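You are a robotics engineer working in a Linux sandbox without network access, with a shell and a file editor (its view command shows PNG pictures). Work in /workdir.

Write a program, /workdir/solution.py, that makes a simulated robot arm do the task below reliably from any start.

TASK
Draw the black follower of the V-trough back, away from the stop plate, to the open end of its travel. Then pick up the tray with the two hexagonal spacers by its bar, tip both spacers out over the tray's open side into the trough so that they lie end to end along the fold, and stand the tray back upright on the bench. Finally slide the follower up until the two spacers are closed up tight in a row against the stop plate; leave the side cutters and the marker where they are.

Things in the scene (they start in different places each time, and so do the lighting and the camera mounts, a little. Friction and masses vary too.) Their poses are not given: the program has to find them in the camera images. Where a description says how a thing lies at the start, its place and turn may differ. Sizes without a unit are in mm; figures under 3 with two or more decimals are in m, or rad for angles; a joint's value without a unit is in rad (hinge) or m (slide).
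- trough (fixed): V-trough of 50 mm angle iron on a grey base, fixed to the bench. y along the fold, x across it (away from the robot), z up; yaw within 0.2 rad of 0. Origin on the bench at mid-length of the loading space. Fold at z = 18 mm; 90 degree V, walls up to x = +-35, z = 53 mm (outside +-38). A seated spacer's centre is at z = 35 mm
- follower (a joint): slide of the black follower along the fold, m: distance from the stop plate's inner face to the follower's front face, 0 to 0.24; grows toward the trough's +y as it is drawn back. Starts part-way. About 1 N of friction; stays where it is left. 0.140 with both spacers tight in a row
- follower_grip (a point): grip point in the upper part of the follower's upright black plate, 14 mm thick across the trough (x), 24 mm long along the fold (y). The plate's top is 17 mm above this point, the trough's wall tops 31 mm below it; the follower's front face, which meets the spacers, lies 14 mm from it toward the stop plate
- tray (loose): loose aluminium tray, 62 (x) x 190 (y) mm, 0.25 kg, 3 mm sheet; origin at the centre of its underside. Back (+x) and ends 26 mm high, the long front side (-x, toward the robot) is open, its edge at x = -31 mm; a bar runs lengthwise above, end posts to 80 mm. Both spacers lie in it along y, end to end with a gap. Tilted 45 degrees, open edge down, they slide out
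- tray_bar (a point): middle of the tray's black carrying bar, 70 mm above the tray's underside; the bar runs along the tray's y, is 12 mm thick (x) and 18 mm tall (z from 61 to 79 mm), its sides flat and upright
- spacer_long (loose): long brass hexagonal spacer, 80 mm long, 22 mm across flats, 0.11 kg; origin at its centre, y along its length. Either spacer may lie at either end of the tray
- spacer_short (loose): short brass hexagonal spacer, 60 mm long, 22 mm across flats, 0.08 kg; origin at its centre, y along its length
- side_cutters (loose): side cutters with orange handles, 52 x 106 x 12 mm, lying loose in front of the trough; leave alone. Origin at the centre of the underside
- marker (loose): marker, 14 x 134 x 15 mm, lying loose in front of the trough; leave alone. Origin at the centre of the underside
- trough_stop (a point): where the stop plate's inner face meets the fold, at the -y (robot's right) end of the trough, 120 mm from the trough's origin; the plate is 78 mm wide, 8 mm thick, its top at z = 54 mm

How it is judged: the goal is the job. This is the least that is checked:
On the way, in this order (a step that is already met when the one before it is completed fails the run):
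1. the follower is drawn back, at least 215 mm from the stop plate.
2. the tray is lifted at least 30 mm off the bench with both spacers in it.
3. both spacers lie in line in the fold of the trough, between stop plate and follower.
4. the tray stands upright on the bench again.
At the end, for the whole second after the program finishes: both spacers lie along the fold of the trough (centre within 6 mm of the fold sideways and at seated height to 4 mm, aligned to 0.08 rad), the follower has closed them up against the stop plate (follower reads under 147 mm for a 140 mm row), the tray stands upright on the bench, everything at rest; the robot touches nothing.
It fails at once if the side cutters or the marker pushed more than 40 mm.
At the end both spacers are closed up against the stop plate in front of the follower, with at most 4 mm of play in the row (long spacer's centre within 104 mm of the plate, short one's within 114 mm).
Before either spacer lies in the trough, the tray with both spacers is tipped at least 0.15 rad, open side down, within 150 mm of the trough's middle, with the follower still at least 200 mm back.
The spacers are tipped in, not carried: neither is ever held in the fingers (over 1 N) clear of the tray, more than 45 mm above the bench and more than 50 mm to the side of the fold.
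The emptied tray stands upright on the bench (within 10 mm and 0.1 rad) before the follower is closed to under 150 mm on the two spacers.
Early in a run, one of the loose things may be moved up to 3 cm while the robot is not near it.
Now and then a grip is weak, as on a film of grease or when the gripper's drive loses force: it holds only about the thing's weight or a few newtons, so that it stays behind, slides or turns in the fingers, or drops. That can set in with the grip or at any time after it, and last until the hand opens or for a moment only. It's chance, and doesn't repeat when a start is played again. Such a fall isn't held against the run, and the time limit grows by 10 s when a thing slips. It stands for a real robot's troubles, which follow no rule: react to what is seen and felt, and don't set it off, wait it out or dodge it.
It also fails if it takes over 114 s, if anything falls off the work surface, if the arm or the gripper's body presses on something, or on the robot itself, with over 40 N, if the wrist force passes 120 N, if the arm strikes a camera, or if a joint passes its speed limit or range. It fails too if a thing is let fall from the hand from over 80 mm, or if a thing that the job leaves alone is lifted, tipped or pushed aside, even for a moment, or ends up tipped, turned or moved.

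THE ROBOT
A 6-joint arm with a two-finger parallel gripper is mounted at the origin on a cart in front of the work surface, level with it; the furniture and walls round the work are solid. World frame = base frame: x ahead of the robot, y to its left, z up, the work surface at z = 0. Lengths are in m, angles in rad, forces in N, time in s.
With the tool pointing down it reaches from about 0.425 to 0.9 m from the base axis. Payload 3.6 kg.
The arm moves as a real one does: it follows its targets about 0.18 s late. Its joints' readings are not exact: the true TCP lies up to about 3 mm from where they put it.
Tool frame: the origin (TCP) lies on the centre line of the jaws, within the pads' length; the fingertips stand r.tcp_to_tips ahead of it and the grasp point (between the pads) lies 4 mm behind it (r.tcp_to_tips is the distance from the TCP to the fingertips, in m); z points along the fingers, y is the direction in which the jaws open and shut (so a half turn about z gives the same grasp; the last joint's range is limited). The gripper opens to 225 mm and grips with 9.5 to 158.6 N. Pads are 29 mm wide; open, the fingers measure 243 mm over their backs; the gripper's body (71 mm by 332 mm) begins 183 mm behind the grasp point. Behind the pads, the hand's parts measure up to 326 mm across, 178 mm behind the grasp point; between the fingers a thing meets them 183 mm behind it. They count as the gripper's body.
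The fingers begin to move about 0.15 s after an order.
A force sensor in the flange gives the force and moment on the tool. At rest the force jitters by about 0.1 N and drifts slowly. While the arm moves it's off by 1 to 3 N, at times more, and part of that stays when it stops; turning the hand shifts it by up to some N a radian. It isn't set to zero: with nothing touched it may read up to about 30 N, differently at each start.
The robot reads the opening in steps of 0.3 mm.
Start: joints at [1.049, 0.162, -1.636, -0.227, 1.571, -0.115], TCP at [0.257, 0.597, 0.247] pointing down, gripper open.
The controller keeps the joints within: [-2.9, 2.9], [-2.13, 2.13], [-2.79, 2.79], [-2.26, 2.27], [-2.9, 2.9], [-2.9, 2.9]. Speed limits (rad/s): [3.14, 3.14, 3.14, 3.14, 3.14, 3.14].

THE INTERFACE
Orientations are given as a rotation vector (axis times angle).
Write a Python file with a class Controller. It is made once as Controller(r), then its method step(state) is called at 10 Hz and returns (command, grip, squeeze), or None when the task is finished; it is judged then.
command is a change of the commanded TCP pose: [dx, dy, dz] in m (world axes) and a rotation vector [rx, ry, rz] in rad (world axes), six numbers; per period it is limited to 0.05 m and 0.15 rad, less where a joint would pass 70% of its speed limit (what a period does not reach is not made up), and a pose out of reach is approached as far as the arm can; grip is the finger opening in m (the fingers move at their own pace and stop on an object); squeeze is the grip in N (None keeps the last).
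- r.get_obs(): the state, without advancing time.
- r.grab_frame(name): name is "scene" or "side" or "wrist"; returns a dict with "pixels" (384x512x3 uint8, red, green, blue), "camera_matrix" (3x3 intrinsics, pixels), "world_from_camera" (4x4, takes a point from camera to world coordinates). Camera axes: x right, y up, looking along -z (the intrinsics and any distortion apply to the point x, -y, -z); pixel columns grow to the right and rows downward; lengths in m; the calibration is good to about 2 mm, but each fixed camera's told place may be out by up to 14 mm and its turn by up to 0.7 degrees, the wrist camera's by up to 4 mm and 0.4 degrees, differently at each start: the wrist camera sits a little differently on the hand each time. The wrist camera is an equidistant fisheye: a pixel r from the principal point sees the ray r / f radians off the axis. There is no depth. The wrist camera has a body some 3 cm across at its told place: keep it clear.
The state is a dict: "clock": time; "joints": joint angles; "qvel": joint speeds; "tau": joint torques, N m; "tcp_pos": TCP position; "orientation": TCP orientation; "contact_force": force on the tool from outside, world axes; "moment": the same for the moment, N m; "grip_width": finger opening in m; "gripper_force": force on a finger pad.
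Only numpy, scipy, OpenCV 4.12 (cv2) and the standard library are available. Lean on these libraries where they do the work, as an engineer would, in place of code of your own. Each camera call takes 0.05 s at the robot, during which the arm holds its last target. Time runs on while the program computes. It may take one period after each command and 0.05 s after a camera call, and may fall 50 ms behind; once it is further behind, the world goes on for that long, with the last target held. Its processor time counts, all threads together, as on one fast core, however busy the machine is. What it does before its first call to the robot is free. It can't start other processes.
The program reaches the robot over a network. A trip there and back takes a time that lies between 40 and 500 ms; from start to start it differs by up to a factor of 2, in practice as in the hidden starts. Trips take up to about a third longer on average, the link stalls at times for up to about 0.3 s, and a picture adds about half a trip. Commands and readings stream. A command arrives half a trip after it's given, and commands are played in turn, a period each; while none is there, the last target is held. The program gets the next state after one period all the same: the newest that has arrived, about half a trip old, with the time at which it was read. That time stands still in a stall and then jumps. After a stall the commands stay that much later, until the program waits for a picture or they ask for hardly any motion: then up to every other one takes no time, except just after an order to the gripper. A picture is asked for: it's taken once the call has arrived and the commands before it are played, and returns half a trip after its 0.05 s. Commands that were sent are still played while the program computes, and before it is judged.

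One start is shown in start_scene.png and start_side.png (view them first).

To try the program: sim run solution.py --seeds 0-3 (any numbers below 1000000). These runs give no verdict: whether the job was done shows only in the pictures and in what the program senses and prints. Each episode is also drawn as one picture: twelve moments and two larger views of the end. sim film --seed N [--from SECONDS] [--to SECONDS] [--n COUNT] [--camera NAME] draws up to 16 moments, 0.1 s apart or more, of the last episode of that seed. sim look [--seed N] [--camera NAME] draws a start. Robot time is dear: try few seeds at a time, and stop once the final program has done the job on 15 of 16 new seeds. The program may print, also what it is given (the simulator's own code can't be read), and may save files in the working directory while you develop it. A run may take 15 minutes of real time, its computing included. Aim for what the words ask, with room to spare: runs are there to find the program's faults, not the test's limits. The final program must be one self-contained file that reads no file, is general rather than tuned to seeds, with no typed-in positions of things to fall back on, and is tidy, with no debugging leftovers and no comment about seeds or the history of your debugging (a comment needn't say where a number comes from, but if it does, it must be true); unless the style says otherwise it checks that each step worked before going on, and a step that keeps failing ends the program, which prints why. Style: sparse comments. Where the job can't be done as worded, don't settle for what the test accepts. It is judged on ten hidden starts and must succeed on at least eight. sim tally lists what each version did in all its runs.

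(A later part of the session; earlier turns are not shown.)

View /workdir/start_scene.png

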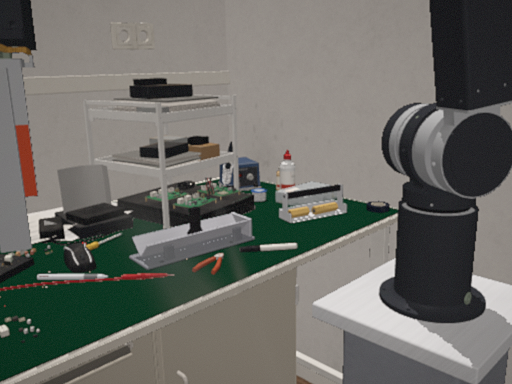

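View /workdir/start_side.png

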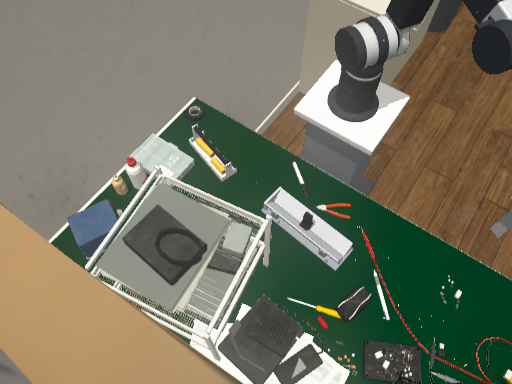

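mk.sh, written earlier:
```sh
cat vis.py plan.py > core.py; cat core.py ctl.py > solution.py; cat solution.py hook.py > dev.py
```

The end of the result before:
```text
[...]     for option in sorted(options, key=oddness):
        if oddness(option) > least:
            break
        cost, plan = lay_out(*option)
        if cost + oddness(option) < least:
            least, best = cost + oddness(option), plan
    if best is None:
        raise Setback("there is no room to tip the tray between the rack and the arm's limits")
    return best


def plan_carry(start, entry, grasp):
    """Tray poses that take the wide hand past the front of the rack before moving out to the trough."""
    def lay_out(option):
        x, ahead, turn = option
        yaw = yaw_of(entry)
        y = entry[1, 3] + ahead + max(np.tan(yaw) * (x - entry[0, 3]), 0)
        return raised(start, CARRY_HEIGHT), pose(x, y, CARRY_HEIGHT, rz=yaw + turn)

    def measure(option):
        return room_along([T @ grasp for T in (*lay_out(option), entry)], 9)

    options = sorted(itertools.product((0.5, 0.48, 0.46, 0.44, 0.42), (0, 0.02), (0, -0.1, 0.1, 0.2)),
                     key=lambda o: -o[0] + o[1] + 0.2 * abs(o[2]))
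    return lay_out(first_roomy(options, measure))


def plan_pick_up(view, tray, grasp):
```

```bash
cd /workdir && sh mk.sh; wc solution.py; cat solution.py
```

```bash
cd /workdir && cat ends.py; cat mk.sh; sim tally | tail -30
```

```text
  752  3964 32511 solution.py
"""Load two hexagonal spacers from a tray into a V-trough and close them up."""
import itertools

import cv2
import numpy as np
from scipy.optimize import minimize
from scipy.spatial.transform import Rotation

MM = 1e-3


class Setback(Exception):
    """A step did not work, and may be tried again."""


def pose(x=0.0, y=0.0, z=0.0, rx=0.0, ry=0.0, rz=0.0):
    """Turn by the rotation vector (rx, ry, rz), at the place (x, y, z)."""
    T = np.eye(4)
    T[:3, :3] = cv2.Rodrigues(np.array([rx, ry, rz], float))[0]
    T[:3, 3] = x, y, z
    return T


def turn_between(A, B):
    return Rotation.from_matrix(B[:3, :3] @ A[:3, :3].T).as_rotvec()


def blend(A, B, u):
    T = pose(0, 0, 0, *u * turn_between(A, B)) @ A
    T[:3, 3] = A[:3, 3] + u * (B[:3, 3] - A[:3, 3])
    return T


def raised(T, height):
    return pose(z=height) @ T


def apply(T, points):
    return np.asarray(points) @ T[:3, :3].T + T[:3, 3]


inv = np.linalg.inv


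def yaw_of(T):
    return np.arctan2(-T[0, 1], T[1, 1])


def gap(A, B):
    """Distance and angle between two poses."""
    return np.linalg.norm(A[:3, 3] - B[:3, 3]), np.linalg.norm(turn_between(A, B))


# ---------------------------------------------------------------- vision

# Boxes as (low corner, high corner). The tray's last box is its black bar.
TRAY_BOXES = MM * np.array([
    [(-31, -95, 0), (31, 95, 3)], [(28, -95, 0), (31, 95, 26)],
    [(-31, -95, 0), (31, -92, 26)], [(-31, 92, 0), (31, 95, 26)],
    [(-12, -95, 0), (12, -92, 80)], [(-12, 92, 0), (12, 95, 80)],
    [(-6, -92, 61), (6, 92, 79)]])
FOLLOWER_BOXES = MM * np.array([[(-7, 2, 45), (7, 26, 101)], [(-16, 0, 38), (16, 28, 48)]])
# Edges as (start, end, direction from the bright side to the dark side).
TROUGH_EDGES = [
    ((-37.5, -128, 52), (-37.5, 148, 52), (-1, 0, 0)),
    ((37.5, -128, 52), (37.5, 148, 52), (1, 0, 0)),
    ((-45, -130, 2), (-45, 150, 2), (-1, 0, 0)),
    ((-39, -128, 54), (39, -128, 54), (0, -1, 0)),
    ((-35, 148, 53), (0, 148, 18), (0, 1, 0)),
    ((35, 148, 53), (0, 148, 18), (0, 1, 0))]
BODY_ROW = 268  # The gripper's body fills the wrist picture from this row down.


class View:
    """One fisheye wrist picture, with the robot's own hand masked out."""

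    def __init__(self, frame, mount, opening):
        self.rgb = frame["pixels"]
        self.K = frame["camera_matrix"]
        self.camera = frame["world_from_camera"]
        self.hand = self.camera @ inv(mount)
        self.hidden = np.zeros(self.rgb.shape[:2], np.uint8)
        self.hidden[BODY_ROW:] = 1
        for side in (-1, 1):
            finger = finger_points(opening, side, 2)
            hull = cv2.convexHull(self.project(apply(self.hand, finger)).astype(np.int32))
            cv2.fillConvexPoly(self.hidden, hull, 1)
        self.hidden = cv2.dilate(self.hidden, np.ones((7, 7), np.uint8))
        shades = np.log(cv2.GaussianBlur(np.float32(self.rgb), (0, 0), 0.7) + 40)
        self.unmasked_red, green, _ = cv2.split(shades)
        self.red = np.where(self.hidden, np.nan, self.unmasked_red)
        self.green = np.where(self.hidden, np.nan, green)

    def project(self, points):
        T = self.camera.astype(np.float32)
        x, y, z = np.moveaxis((np.float32(points) - T[:3, 3]) @ T[:3, :3], -1, 0)
        r = np.sqrt(x * x + y * y) + 1e-9
        scale = float(self.K[0, 0]) * np.arctan2(r, -z) / r
        return np.stack([float(self.K[0, 2]) + scale * x, float(self.K[1, 2]) - scale * y], -1)

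    def sample(self, image, points):
        uv = self.project(points)
        values = cv2.remap(image, uv.reshape(-1, *uv.shape[-2:]), None, cv2.INTER_LINEAR,
                           borderValue=np.nan)
        return values.reshape(uv.shape[:-1] + image.shape[2:])

    def contrast(self, image, bright, dark):
        """Mean agreement, -1 to 1, of the picture with bright/dark point pairs."""
        step = self.sample(image, bright) - self.sample(image, dark)
        return np.nan_to_num(np.tanh(step / 0.5)).mean(-1)

    def eye(self, T):
        return apply(inv(T), self.camera[:3, 3])


def first_box(boxes, eye, points):
    """Index of the first box on the ray from the eye through each point, or -1."""
    t = (boxes[None] - eye) / (points - eye + 1e-12)[:, None, None]
    enter, leave = t.min(2).max(-1), t.max(2).min(-1)
    enter[enter > leave] = np.inf
    return np.where(np.isfinite(enter.min(1)), enter.argmin(1), -1)


def outline_pairs(boxes, n_solid, eye, reach, spacing):
    """Point pairs (on, off) that straddle the outline of the first n_solid boxes."""
    inner, outer = [], []
    for box, axis, a, b in itertools.product(boxes, range(3), (0, 1), (0, 1)):
        i, j = (axis + 1) % 3, (axis + 2) % 3
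        if ((eye[i] > box[a, i]) == a) == ((eye[j] > box[b, j]) == b):
            continue
        along = np.arange(box[0, axis] + spacing / 2, box[1, axis], spacing)
        points = np.zeros((len(along), 3))
        points[:, axis], points[:, i], points[:, j] = along, box[a, i], box[b, j]
        normal = np.cross(np.eye(3)[axis], points - eye)
        normal *= reach / np.linalg.norm(normal, axis=1, keepdims=True)
        inner.append(points - normal)
        outer.append(points + normal)
    sides = np.array([np.vstack(inner), np.vstack(outer)])
    hit = np.array([first_box(boxes, eye, side) for side in sides])
    solid = (hit >= 0) & (hit < n_solid)
    keep = np.flatnonzero(solid[0] != solid[1])
    on = solid[1, keep].astype(int)
    return sides[on, keep], sides[1 - on, keep]


def tray_pairs(eye, reach, spacing):
    return outline_pairs(TRAY_BOXES, len(TRAY_BOXES) - 1, eye, reach, spacing)


def trough_pairs(eye, reach, spacing):
    bright, dark = [], []
    for a, b, out in TROUGH_EDGES:
        count = int(np.linalg.norm(np.subtract(a, b)) * MM / spacing) + 1
        points = MM * np.linspace(a, b, 2 * count + 1)[1::2]
        bright.append(points - reach * np.array(out))
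        dark.append(points + reach * np.array(out))
    return np.vstack(bright), np.vstack(dark)


def refine(view, pairs, T, reaches=(3.5 * MM, 1.3 * MM)):
    """Polish the place and yaw of T. Returns the pose and its score."""
    def moved(values):
        return T @ pose(values[0], values[1], rz=10 * values[2])

    def cost(values):
        M = moved(values)
        return -view.contrast(view.red, apply(M, bright), apply(M, dark))

    for reach in reaches:
        bright, dark = pairs(view.eye(T), reach, 4 * MM)
        simplex = np.vstack([np.zeros(3), reach * np.eye(3)])
        best = minimize(cost, simplex[0], method="Nelder-Mead",
                        options=dict(initial_simplex=simplex, xatol=2e-4, fatol=2e-3))
        T = moved(best.x)
    return T, -best.fun


def search(view, pairs, xs, ys, yaws):
    """Best pose, and its score, of a thing that stands on the bench within the given ranges."""
    grid = np.float32([(x, y, 0) for x in np.arange(*xs, 6 * MM) for y in np.arange(*ys, 7 * MM)])
    bright, dark = pairs(view.eye(pose(*grid.mean(0))), 4 * MM, 14 * MM)
    found = []
    for yaw in np.arange(*yaws, 0.05):
        turn = pose(rz=yaw)
        scores = view.contrast(view.red, grid[:, None] + np.float32(apply(turn, bright)),
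                               grid[:, None] + np.float32(apply(turn, dark)))
        found.append((scores.max(), pose(*grid[scores.argmax()], rz=yaw)))
    found.sort(key=lambda f: -f[0])
    T, _ = max((refine(view, pairs, T) for _, T in found[:3]), key=lambda f: f[1])
    # The long sides dominate the score, so the ends get a scan of their own.
    bright, dark = pairs(view.eye(T), 2.5 * MM, 4 * MM)
    slid = [T @ pose(y=y) for y in np.arange(-0.05, 0.05, 2 * MM)]
    T = max(slid, key=lambda M: view.contrast(view.red, apply(M, bright), apply(M, dark)))
    return refine(view, pairs, T, reaches=(1.3 * MM,))


def find_follower(view, trough):
    """Distance of the follower from the stop plate."""
    travels = np.arange(0, 0.244, 2 * MM)
    scores = []
    for travel in travels:
        T = trough @ pose(y=travel - 0.12)
        if len(scores) % 15 == 0:
            dark, bright = outline_pairs(FOLLOWER_BOXES, 2, view.eye(T), 2.5 * MM, 3 * MM)
        scores.append(view.contrast(view.green, apply(T, bright), apply(T, dark)))
    return travels[np.argmax(scores)], max(scores)


def find_screw(view, held):
    """Offset (x, z) of the dark screw head on the +y post of a tray at `held` in the hand, or None."""
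    xs, zs = np.arange(-20, 20.1, 0.5), np.arange(-40, 32.1, 0.5)
    post = MM * np.stack(np.broadcast_arrays(xs, 96, 70 + zs[:, None]), -1)
    patch = view.sample(view.unmasked_red, apply(view.hand @ held, post))
    template = np.float32(np.clip(np.hypot(*np.mgrid[-15:16, -15:16]) / 2 - 4, 0, 1))
    _, score, _, (i, j) = cv2.minMaxLoc(cv2.matchTemplate(patch, template, cv2.TM_CCOEFF_NORMED))
    return MM * np.array([xs[i + 15], zs[j + 15]]) if score > 0.85 else None


def holds_brass(view, tray):
    hsv = cv2.cvtColor(view.rgb, cv2.COLOR_RGB2HSV)
    brass = cv2.inRange(hsv, (14, 70, 70), (34, 255, 255)) * (view.hidden == 0)
    points = MM * np.array([[(x, y, 18) for x in range(-34, 34)] for y in range(-95, 95)])
    rows = np.count_nonzero(view.sample(np.float32(brass), apply(tray, points)) > 127, axis=1)
    return np.count_nonzero(rows >= 3) > 25


def clutter(view, tray, spot):
    """Share of the tray's footprint at `spot` that shows neither bare bench nor the tray, now at `tray`."""
    points = apply(spot, [(x, y, 0) for x in np.linspace(-0.04, 0.04, 11)
                          for y in np.linspace(-0.104, 0.104, 27)])
    r, g, b = view.sample(view.rgb, points).T.astype(int)
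    bench = g > np.maximum(r, b) + 5
    padded = TRAY_BOXES + [[-4 * MM], [4 * MM]]
    own = first_box(padded, view.eye(tray), apply(inv(tray), points)) >= 0
    return np.mean(~bench & ~own)


# ---------------------------------------------------------------- planning

SHOULDER, UPPER_ARM, FOREARM = 0.2799, 0.4294, 0.3445
SIDE_OFFSET, WRIST, TOOL = 0.0748, 0.2409, 0.3798
HAND_BODY = np.array([(-0.036, -0.166, -0.30), (0.036, 0.166, -0.182)])
HAND_CAMERA = np.array([(0.06, -0.045, -0.31), (0.10, 0.0, -0.265)])
# Keep-out boxes round the shelves of the rack, the fixed furniture behind the trough.
RACK = pose(0.675, 0.103, rz=0.175)
RACK_SHELVES = np.array([[(0.011, -0.31, 0.132), (0.3, -0.018, 0.17)],
                         [(0.022, -0.31, 0.17), (0.3, -0.018, 0.23)],
                         [(0.008, -0.31, 0.27), (0.3, -0.018, 0.32)],
                         [(0.035, -0.31, 0.32), (0.3, -0.018, 0.41)]])

# An upright hand would fold the elbow past its limit when the tray is tipped toward the robot.
LEAN = 1.05
TIP_ANGLE = 0.79
CARRY_HEIGHT = 0.066
EDGE_PAST_FOLD = 0.012
FULL_TRAVEL, ROW_LENGTH = 0.24, 0.14
BAR_WIDTH, FOLLOWER_WIDTH = 0.012, 0.024


def surface_points(box, spacing=0.015):
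    axes = [np.linspace(lo, hi, int((hi - lo) / spacing) + 2) for lo, hi in box.T]
    points = np.array(list(itertools.product(*axes)))
    return points[(points == box[:, None]).any((0, 2))]


def finger_points(opening, side, count):
    """Points along the four long edges of a tapered finger."""
    tip, root = ([(x * half, side * (opening / 2 + y), z) for x in (-1, 1) for y in (0, thick)]
                 for z, half, thick in ((0.008, 0.0145, 0.009), (-0.182, 0.02, 0.034)))
    return np.linspace(tip, root, count).reshape(-1, 3)


BODY_POINTS = np.vstack([surface_points(HAND_BODY), surface_points(HAND_CAMERA)])
FINGER_POINTS = np.vstack([finger_points(BAR_WIDTH, side, 20) for side in (-1, 1)])
TRAY_POINTS = np.vstack([surface_points(box, 0.03) for box in TRAY_BOXES])


def distance_to(box, points):
    outside = np.maximum(np.maximum(box[0] - points, points - box[1]), 0)
    return np.sqrt(np.einsum("ij,ij->i", outside, outside).min())


def rack_distance(T, points):
    points = apply(inv(RACK) @ T, points)
    return min(distance_to(box, points) for box in RACK_SHELVES)


def rack_room(hand):
    """1 at the margin kept from the rack: 12 mm for the hand's body, 7 mm for the fingers."""
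    return min(rack_distance(hand, BODY_POINTS) / 0.012, rack_distance(hand, FINGER_POINTS) / 0.007)


def arm_for(hand):
    """Joint angles for a hand pose, and the distance from the forearm's axis to the hand's body."""
    centre = hand[:3, 3] - TOOL * hand[:3, 2]
    q1 = np.arctan2(centre[1], centre[0]) - np.arcsin(SIDE_OFFSET / np.hypot(*centre[:2]))
    local = pose(z=-SHOULDER, rz=-q1) @ hand
    axis = local[:3, 2]
    pitch, q5 = np.arctan2(-axis[2], axis[0]), np.arccos(-axis[1])
    end = local[:3, 3] - TOOL * axis - WRIST * np.array([np.sin(pitch), 0, np.cos(pitch)])
    end[1] = 0
    cosine = (end @ end - UPPER_ARM ** 2 - FOREARM ** 2) / (2 * UPPER_ARM * FOREARM)
    bend = np.arccos(np.clip(cosine, -1, 1))
    q2 = (np.arctan2(end[0], end[2])
          - np.arctan2(FOREARM * np.sin(bend), UPPER_ARM + FOREARM * np.cos(bend)))
    flange = pose(rz=-q5) @ pose(ry=-pitch) @ local
    q6 = -np.arctan2(flange[0, 0], flange[2, 0])
    elbow = UPPER_ARM * np.array([np.sin(q2), 0, np.cos(q2)])
    forearm = apply(inv(local), np.linspace(elbow, end, 20))
    return np.array([q1, q2, -bend, pitch - q2 - bend, q5, q6]), distance_to(HAND_BODY, forearm)


def room(hand):
    """Room to the nearest limit: 0 at the limit, 1 or more when there is plenty."""
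    joints, clearance = arm_for(hand)
    return min((2.79 - abs(joints[2])) / 0.15, (2.26 - abs(joints[3])) / 0.2,
               (clearance - 0.065) / 0.02, rack_room(hand))


def room_along(hands, count=5):
    """Least room on the way from the first pose, itself not counted, through the others."""
    return min(room(blend(A, B, (i + 1) / count)) for A, B in zip(hands, hands[1:]) for i in range(count))


def first_roomy(options, measure):
    """The first option with plenty of room, or else the one with the most."""
    best, most = None, 0.3
    for option in options:
        amount = measure(option)
        if amount >= 1:
            return option
        if amount > most:
            best, most = option, amount
    if best is None:
        raise Setback("there is no room for the move between the rack and the arm's limits")
    return best


def pointing_down(x, y, z, yaw=0.0, tilt=0.0):
    return pose(x, y, z, rz=yaw) @ pose(ry=-tilt) @ pose(rx=np.pi)


def backed_off(hand):
    return hand @ pose(z=-0.055)


def bar_grasp(lean, offset=0.0):
    """Hand pose in the tray's frame: jaws across the bar, leaning toward the tray's +y."""
    return pose(0, offset, 0.07, rx=-lean) @ pointing_down(0, 0, -0.01, yaw=np.pi / 2)


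def follower_grasp(trough, travel, tilt):
    """Jaws along the fold, so that the pads push the follower rather than hold it by friction."""
    return trough @ pointing_down(-0.002, travel - 0.106, 0.08, tilt=tilt)


def plan_follower_tilt(trough):
    def measure(tilt):
        a, b = (follower_grasp(trough, travel, tilt) for travel in (0, FULL_TRAVEL))
        return room_along([a, b, backed_off(b), backed_off(a), a], 7)
< truncated lines 362-417 >
...), (0, -0.1, 0.1, 0.2)),
                     key=lambda o: -o[0] + o[1] + 0.2 * abs(o[2]))
    return lay_out(first_roomy(options, measure))


def plan_pick_up(view, tray, grasp):
    """Nearest free place from which the leaning hand can take the tray."""
    def measure(spot):
        amount = min(room(raised(spot, height) @ grasp) for height in (0, CARRY_HEIGHT + 0.015))
        if spot is tray:
            return amount
        if amount < 0.6 or clutter(view, tray, spot) > 0.007:
            return 0
        return min(amount - 0.2, 1.02 - 3 * clutter(view, tray, blend(tray, spot, 0.5)))

    x, y = tray[:2, 3]
    steps = (0, 0.02, -0.02, 0.04, -0.04, 0.06, 0.08)
    shifts = sorted(itertools.product(steps, steps, np.arange(-0.35, -0.04, 0.05)),
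                    key=lambda s: np.hypot(*s[:2]) + 0.1 * abs(s[2] - yaw_of(tray)))
    return first_roomy([tray] + [pose(x + dx, y + dy, rz=yaw) for dx, dy, yaw in shifts], measure)


# ---------------------------------------------------------------- control

PLAY = 0.001
HOVER_HEIGHT = 0.035
UNSEEN_SLIP = -0.012
TROUGH_VIEW = pointing_down(0.48, 0.06, 0.19, tilt=0.1)
TRAY_VIEW_Y = -0.31


class Dropped(Setback):
    """The tray has left the fingers."""


class Controller:
    def __init__(self, r):
        self.robot = r
        self.state = self.target = self.mount = None
        self.opening, self.squeeze = 0.1, 20.0
        self.trough = self.travel = self.tilt = None
        self.holding = self.tipped = False
        self.tray_y = TRAY_VIEW_Y
        self.script = self.job()

    def step(self, state):
        self.state = state
        if self.target is None:
            self.target = self.hand()
        try:
            goal = next(self.script)
        except StopIteration:
            return None
        except Setback as why:
            print(f"Giving up: {why}")
            return None
        command = np.r_[goal[:3, 3] - self.target[:3, 3], turn_between(self.target, goal)]
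        self.target = goal
        return command, self.opening, self.squeeze

    # ------------------------------------------------------------ primitives

    def hand(self):
        return pose(*self.state["tcp_pos"], *self.state["orientation"])

    def wait(self, periods):
        for _ in range(periods):
            yield self.target

    def settle(self):
        for _ in range(25):
            distance, turn = gap(self.hand(), self.target)
            if distance < 2 * MM and turn < 0.006 and np.abs(self.state["qvel"]).max() < 0.02:
                return
            yield self.target

    def move(self, *goals, speed=0.4, turn_rate=1.2):
        """Run smoothly through the goals, within speed and joint-speed limits."""
        stops = [self.target, *goals]
        poses = [blend(A, B, u / 6) for A, B in zip(stops, goals) for u in range(6)] + [goals[-1]]
        joints = np.array([arm_for(T)[0] for T in poses])
        steps = np.array([gap(A, B) for A, B in zip(poses, poses[1:])])
        times = np.max([steps[:, 0] / speed, steps[:, 1] / turn_rate,
                        np.abs(np.diff(joints, axis=0)).max(1) / 1.5], axis=0) + 1e-6
        elapsed = np.r_[0, np.cumsum(times)]
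        ramp = np.arange(int(np.ceil(elapsed[-1] / 0.1)) + 3)
        rate = np.minimum(np.minimum(ramp + 1, ramp[::-1] + 1), 4)
        for done in np.cumsum(rate) / rate.sum():
            place = np.interp(done * elapsed[-1], elapsed, np.arange(len(poses)))
            i = min(int(place), len(poses) - 2)
            yield blend(poses[i], poses[i + 1], place - i)
            self.check_holding()

    def check_holding(self):
        if self.holding and self.state["grip_width"] < BAR_WIDTH / 2:
            raise Dropped("the tray left the fingers")

    def travel_to(self, goal):
        """Move with an empty hand, round the rack if need be."""
        detours = [[pose(x=-back, z=0.03) @ end] for back in (0.05, 0.1, 0.15)
                   for end in (self.target, goal)]
        via = first_roomy([[]] + detours, lambda way: room_along([self.target, *way, goal], 10))
        for stop in [*via, goal]:
            yield from self.move(stop)

    def set_jaws(self, opening, squeeze=None):
        """Work the fingers, and return their opening once they have stopped."""
        self.opening, self.squeeze = opening, squeeze or self.squeeze
        before = self.state["grip_width"]
        seen = []
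        while len(seen) < 50:
            yield self.target
            clock, width = self.state["clock"], self.state["grip_width"]
            seen.append((clock, width))
            earlier = [w for t, w in seen if t < clock - 0.15]
            stopped = earlier and abs(earlier[-1] - width) < 0.5 * MM
            if abs(width - opening) < 4 * MM or (stopped and abs(width - before) > 3 * MM):
                break
        return self.state["grip_width"]

    def let_go(self, away=None):
        """Open the jaws and withdraw, straight up unless told otherwise."""
        self.holding = False
        yield from self.set_jaws(0.05)
        yield from self.move(raised(self.target, 0.055) if away is None else away)

    def look(self):
        yield from self.wait(3)
        if self.mount is None:
            yield from self.settle()
        frame = self.robot.grab_frame("wrist")
        self.state = self.robot.get_obs()
        if self.mount is None:
            self.mount = inv(self.hand()) @ frame["world_from_camera"]
        return View(frame, self.mount, self.state["grip_width"])

    def feel(self, goal, speed, limit):
        """Move straight toward goal, and stop where `limit` N resist. Returns whether they did."""
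        yield from self.settle()
        readings = []
        for _ in range(3):
            yield self.target
            readings.append(self.state["contact_force"])
        start, rest = self.target, np.mean(readings, axis=0)
        way = goal[:3, 3] - start[:3, 3]
        length = np.linalg.norm(way)
        periods = int(np.ceil(length / speed / 0.1))
        for i in range(1, periods + 9):
            yield blend(start, goal, min(i / periods, 1))
            if (rest - self.state["contact_force"]) @ way / length > limit:
                yield blend(start, goal, (self.state["tcp_pos"] - start[:3, 3]) @ way / length ** 2)
                return True
        return False

    # ------------------------------------------------------------ the job

    def job(self):
        for action, tries in ((self.survey, 2), (self.draw_back, 3), (self.load, 4), (self.close_up, 3)):
            for left in reversed(range(tries)):
                try:
                    yield from action()
                    break
                except Setback as why:
                    print(f"{action.__name__} at {self.state['clock']:.0f} s: {why}")
                    if not left:
                        raise
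        print(f"Done: the row against the stop plate measures {self.travel / MM:.1f} mm.")

    def survey(self):
        yield from self.move(TROUGH_VIEW)
        view = yield from self.look()
        self.trough, score = search(view, trough_pairs, (0.48, 0.72), (-0.11, 0.2), (-0.25, 0.26))
        if score < 0.3:
            raise Setback("the trough was not found")
        self.tilt = plan_follower_tilt(self.trough)
        travel, score = find_follower(view, self.trough)
        self.travel = travel if score > 0.75 else None

    def at_follower(self, travel):
        return follower_grasp(self.trough, travel, self.tilt)

    def take_follower(self):
        # Where dark clutter hides the follower, the jaws straddle its whole travel and gather it in.
        known = self.travel is not None
        self.opening = 0.07 if known else 0.22
        grasp = self.at_follower(self.travel if known else FULL_TRAVEL / 2)
        yield from self.travel_to(backed_off(grasp))
        yield from self.set_jaws(self.opening)
        yield from self.move(grasp, speed=0.15)
        yield from self.wait(1)
        width = yield from self.set_jaws(0.0, 10.0)
        if abs(width - FOLLOWER_WIDTH) > 4 * MM:
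            self.travel = None
            yield from self.let_go(backed_off(grasp))
            raise Setback("the fingers missed the follower")
        # Clamped, the follower would bind the arm to its slide; with a little play it is only pushed.
        self.opening = width + 2 * PLAY
        yield from self.wait(2)

    def leave_follower(self, direction):
        self.travel = (self.target - self.at_follower(0))[:3, 3] @ self.trough[:3, 1] - direction * PLAY
        yield from self.let_go(backed_off(self.target))

    def draw_back(self):
        yield from self.take_follower()
        yield from self.move(self.at_follower(FULL_TRAVEL - 0.014), speed=0.15)
        stopped = yield from self.feel(self.at_follower(FULL_TRAVEL + 0.014), 0.007, 4.0)
        yield from self.leave_follower(1)
        if not stopped:
            raise Setback("the end of the follower's travel was not felt")
        self.trough = self.trough @ pose(y=self.travel - FULL_TRAVEL)
        self.travel = FULL_TRAVEL

    def find_tray(self):
        for step in (0, -0.14, 0.14):
            y = np.clip(self.tray_y + step, TRAY_VIEW_Y, 0.1)
            yield from self.travel_to(pointing_down(0.45, y, 0.2, yaw=np.pi / 2))
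            yield from self.set_jaws(0.15)
            view = yield from self.look()
            tray, score = search(view, tray_pairs, (0.34, 0.56), (y - 0.09, y + 0.16), (-0.5, 0.51))
            if score > 0.58:
                self.tray_y = tray[1, 3] - 0.04
                return view, tray
        raise Setback("no upright tray was found on the bench")

    def grip_bar(self, squeeze):
        width = yield from self.set_jaws(0.0, squeeze)
        if abs(width - BAR_WIDTH) > 3 * MM:
            yield from self.let_go()
            raise Setback("the fingers missed the bar")
        self.holding = True

    def shift_tray(self, tray, spot):
        upright = bar_grasp(0)
        yield from self.move(backed_off(tray @ upright))
        yield from self.set_jaws(0.05)
        yield from self.move(tray @ upright, speed=0.15)
        yield from self.wait(1)
        yield from self.grip_bar(20.0)
        yield from self.move(*[T @ upright for T in (raised(tray, 0.008), raised(spot, 0.008), spot)],
                             speed=0.08, turn_rate=0.7)
        self.holding = False
        yield from self.wait(2)
        yield from self.set_jaws(0.05)

    def take_tray(self, tray, spot, grasp):
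        """Grip the bar with the leaning hand. Returns the tray's pose in the hand, as the camera sees it."""
        self.opening = 0.05
        if spot is tray:
            yield from self.travel_to(raised(tray, 0.045) @ grasp)
        else:
            yield from self.shift_tray(tray, spot)
        yield from self.move(spot @ grasp, speed=0.15)
        screw = find_screw((yield from self.look()), inv(grasp))
        if screw is None or np.abs(screw).max() > 9 * MM:
            yield from self.let_go()
            raise Setback("the tray is not where the hand expected it")
        yield from self.grip_bar(60.0)
        return inv(grasp) @ pose(z=screw[1])

    def slippage(self, held):
        """How far the tray's near end has risen (+) or sunk (-) in the fingers."""
        screw = find_screw((yield from self.look()), held)
        self.check_holding()
        slip = UNSEEN_SLIP if screw is None else screw[1]
        if abs(slip) < 4.5 * MM:
            return 0.0
        print(f"The tray has slipped by {slip / MM:.0f} mm." if screw is not None
              else "The tray cannot be seen in the hand.")
        return slip

    def put_down(self, spot, grasp, slip):
        height = min(0.005 + 2 * abs(slip), HOVER_HEIGHT + abs(slip))
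        yield from self.move(raised(spot, height) @ grasp, speed=0.1)
        yield from self.feel(raised(spot, -0.006) @ grasp, 0.008, 4.0)
        yield from self.let_go()

    def carry(self, trays, grasp, slip=0.0, **pace):
        """Take the tray through the given poses, higher by as much as it has slipped."""
        yield from self.move(*[T @ raised(grasp, abs(slip)) for T in trays], **pace)

    def empty_tray(self, view, tray):
        tipping, grasp = plan_tipping(self.trough)
        spot = plan_pick_up(view, tray, grasp)
        above, aside = plan_carry(spot, tipping[0], grasp)
        hover = raised(spot, HOVER_HEIGHT)
        held = yield from self.take_tray(tray, spot, grasp)

        yield from self.carry([hover], grasp, speed=0.1)
        slip = yield from self.slippage(held)
        if slip or self.state["gripper_force"] < self.squeeze / 2:
            yield from self.put_down(spot, grasp, slip)
            raise Setback("the grip on the bar did not hold")
        yield from self.carry([above], grasp, speed=0.15)
        yield from self.carry([aside], grasp, speed=0.25)
        slip = yield from self.slippage(held)

        # A tray that has only sunk can still be tipped; one that has swung is taken back.
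        if slip <= 0:
            self.tipped = True
            # If the edge comes over the fold late, a brisk tip keeps the spacers aboard until it does.
            late = apply(inv(self.trough) @ tipping[2], (-0.031, 0, 0))[0] < -0.002
            yield from self.carry(tipping, grasp, slip, speed=0.1, turn_rate=0.8 if late else 0.35)
            slip = yield from self.slippage(held)
            yield from self.carry([*tipping[-2::-1], aside], grasp, slip, speed=0.2, turn_rate=0.7)
        yield from self.carry([above], grasp, slip, speed=0.25)
        yield from self.carry([hover], grasp, slip, speed=0.15)
        slip = yield from self.slippage(held)
        yield from self.put_down(spot, grasp, slip)

    def load(self):
        view, tray = yield from self.find_tray()
        if holds_brass(view, tray):
            try:
                yield from self.empty_tray(view, tray)
            except Dropped:
                self.holding, self.tray_y = False, self.state["tcp_pos"][1] - 0.06
                ways = [pose(x=-back, z=0.055) @ self.target for back in (0, 0.03)]
                yield from self.move(max(ways, key=room))
                raise
            view, tray = yield from self.find_tray()
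            if holds_brass(view, tray):
                raise Setback("the tray is not empty yet")
        if not self.tipped:
            raise Setback("the spacers are not in the tray")

    def close_up(self):
        yield from self.take_follower()
        stopped = yield from self.feel(self.at_follower(ROW_LENGTH + 0.008), 0.025, 8.0)
        if not stopped:
            stopped = yield from self.feel(self.at_follower(ROW_LENGTH - 0.01), 0.006, 6.0)
        yield from self.leave_follower(-1)
        if not stopped:
            raise Setback("the follower did not meet a row of two spacers")
        if abs(self.travel - ROW_LENGTH) > 3 * MM:
            raise Setback(f"the follower stopped {self.travel / MM:.0f} mm from the stop plate")
        yield from self.settle()
```

```text
import cv2,glob,sys,re,numpy as np
o=[]
for s in sys.argv[1:]:
    f=max(glob.glob('pics/film_*_%s.png'%s),key=lambda f:int(re.findall(r'\d+',f)[0]));im=cv2.imread(f)
    a=cv2.resize(im[90:190,30:240],None,fx=1.5,fy=1.5);b=cv2.resize(im[540:640,930:1140],None,fx=1.5,fy=1.5)
    t=np.hstack([np.vstack([a,b]),im[675:975,120:520],im[790:1090,740:1040]]);t=np.clip(t*1.5,0,255).astype(np.uint8)
    cv2.putText(t,s,(3,20),0,.7,(0,255,255),2);o.append(t)
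if len(o)%2:o.append(o[0]*0)
cv2.imwrite('o.png',np.vstack([np.hstack(o[i:i+2]) for i in range(0,len(o),2)]))
cat vis.py plan.py > core.py; cat core.py ctl.py > solution.py; cat solution.py hook.py > dev.py
versions 1-2: 5 runs
version 3, probe2.py: 8 runs, on seeds 0,2,4-5,8-10,14; peak wrist force 3 N, highest fall 0 mm, largest shift of a thing to be left alone 0 mm
version 4, dev.py: 1 runs, on seeds 0; peak wrist force 45 N, highest fall 0 mm, largest shift of a thing to be left alone 0 mm
version 5, dev2.py: 1 runs, on seeds 0; peak wrist force 124 N, highest fall 0 mm, largest shift of a thing to be left alone 0 mm
version 6, dev2.py: 1 runs, on seeds 11; peak wrist force 103 N, highest fall 0 mm, largest shift of a thing to be left alone 0 mm
version 7, dev2.py: 1 runs, on seeds 11; peak wrist force 58 N, highest fall 0 mm, largest shift of a thing to be left alone 0 mm
version 8, dev.py: 1 runs, on seeds 11; peak wrist force 25 N, highest fall 11 mm, largest shift of a thing to be left alone 0 mm
version 9, dev.py: 4 runs, on seeds 0,2-3,9; peak wrist force 25 N, highest fall 12 mm, largest shift of a thing to be left alone 0 mm
version 10, dev2.py: 4 runs, on seeds 0,2-3,11; peak wrist force 53 N, highest fall 36 mm, largest shift of a thing to be left alone 2 mm
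version 11, dev2.py: 4 runs, on seeds 0,2-3,11; peak wrist force 55 N, highest fall 51 mm, largest shift of a thing to be left alone 0 mm
version 12, dev.py: 6 runs, on seeds 20-25; peak wrist force 24 N, highest fall 16 mm, largest shift of a thing to be left alone 0 mm
version 13, dev.py: 8 runs, on seeds 25-32; peak wrist force 28 N, highest fall 19 mm, largest shift of a thing to be left alone 0 mm
version 14, dev2.py: 3 runs, on seeds 2,23,29; peak wrist force 25 N, highest fall 24 mm, largest shift of a thing to be left alone 0 mm
The program as it stands hasn't run.
```

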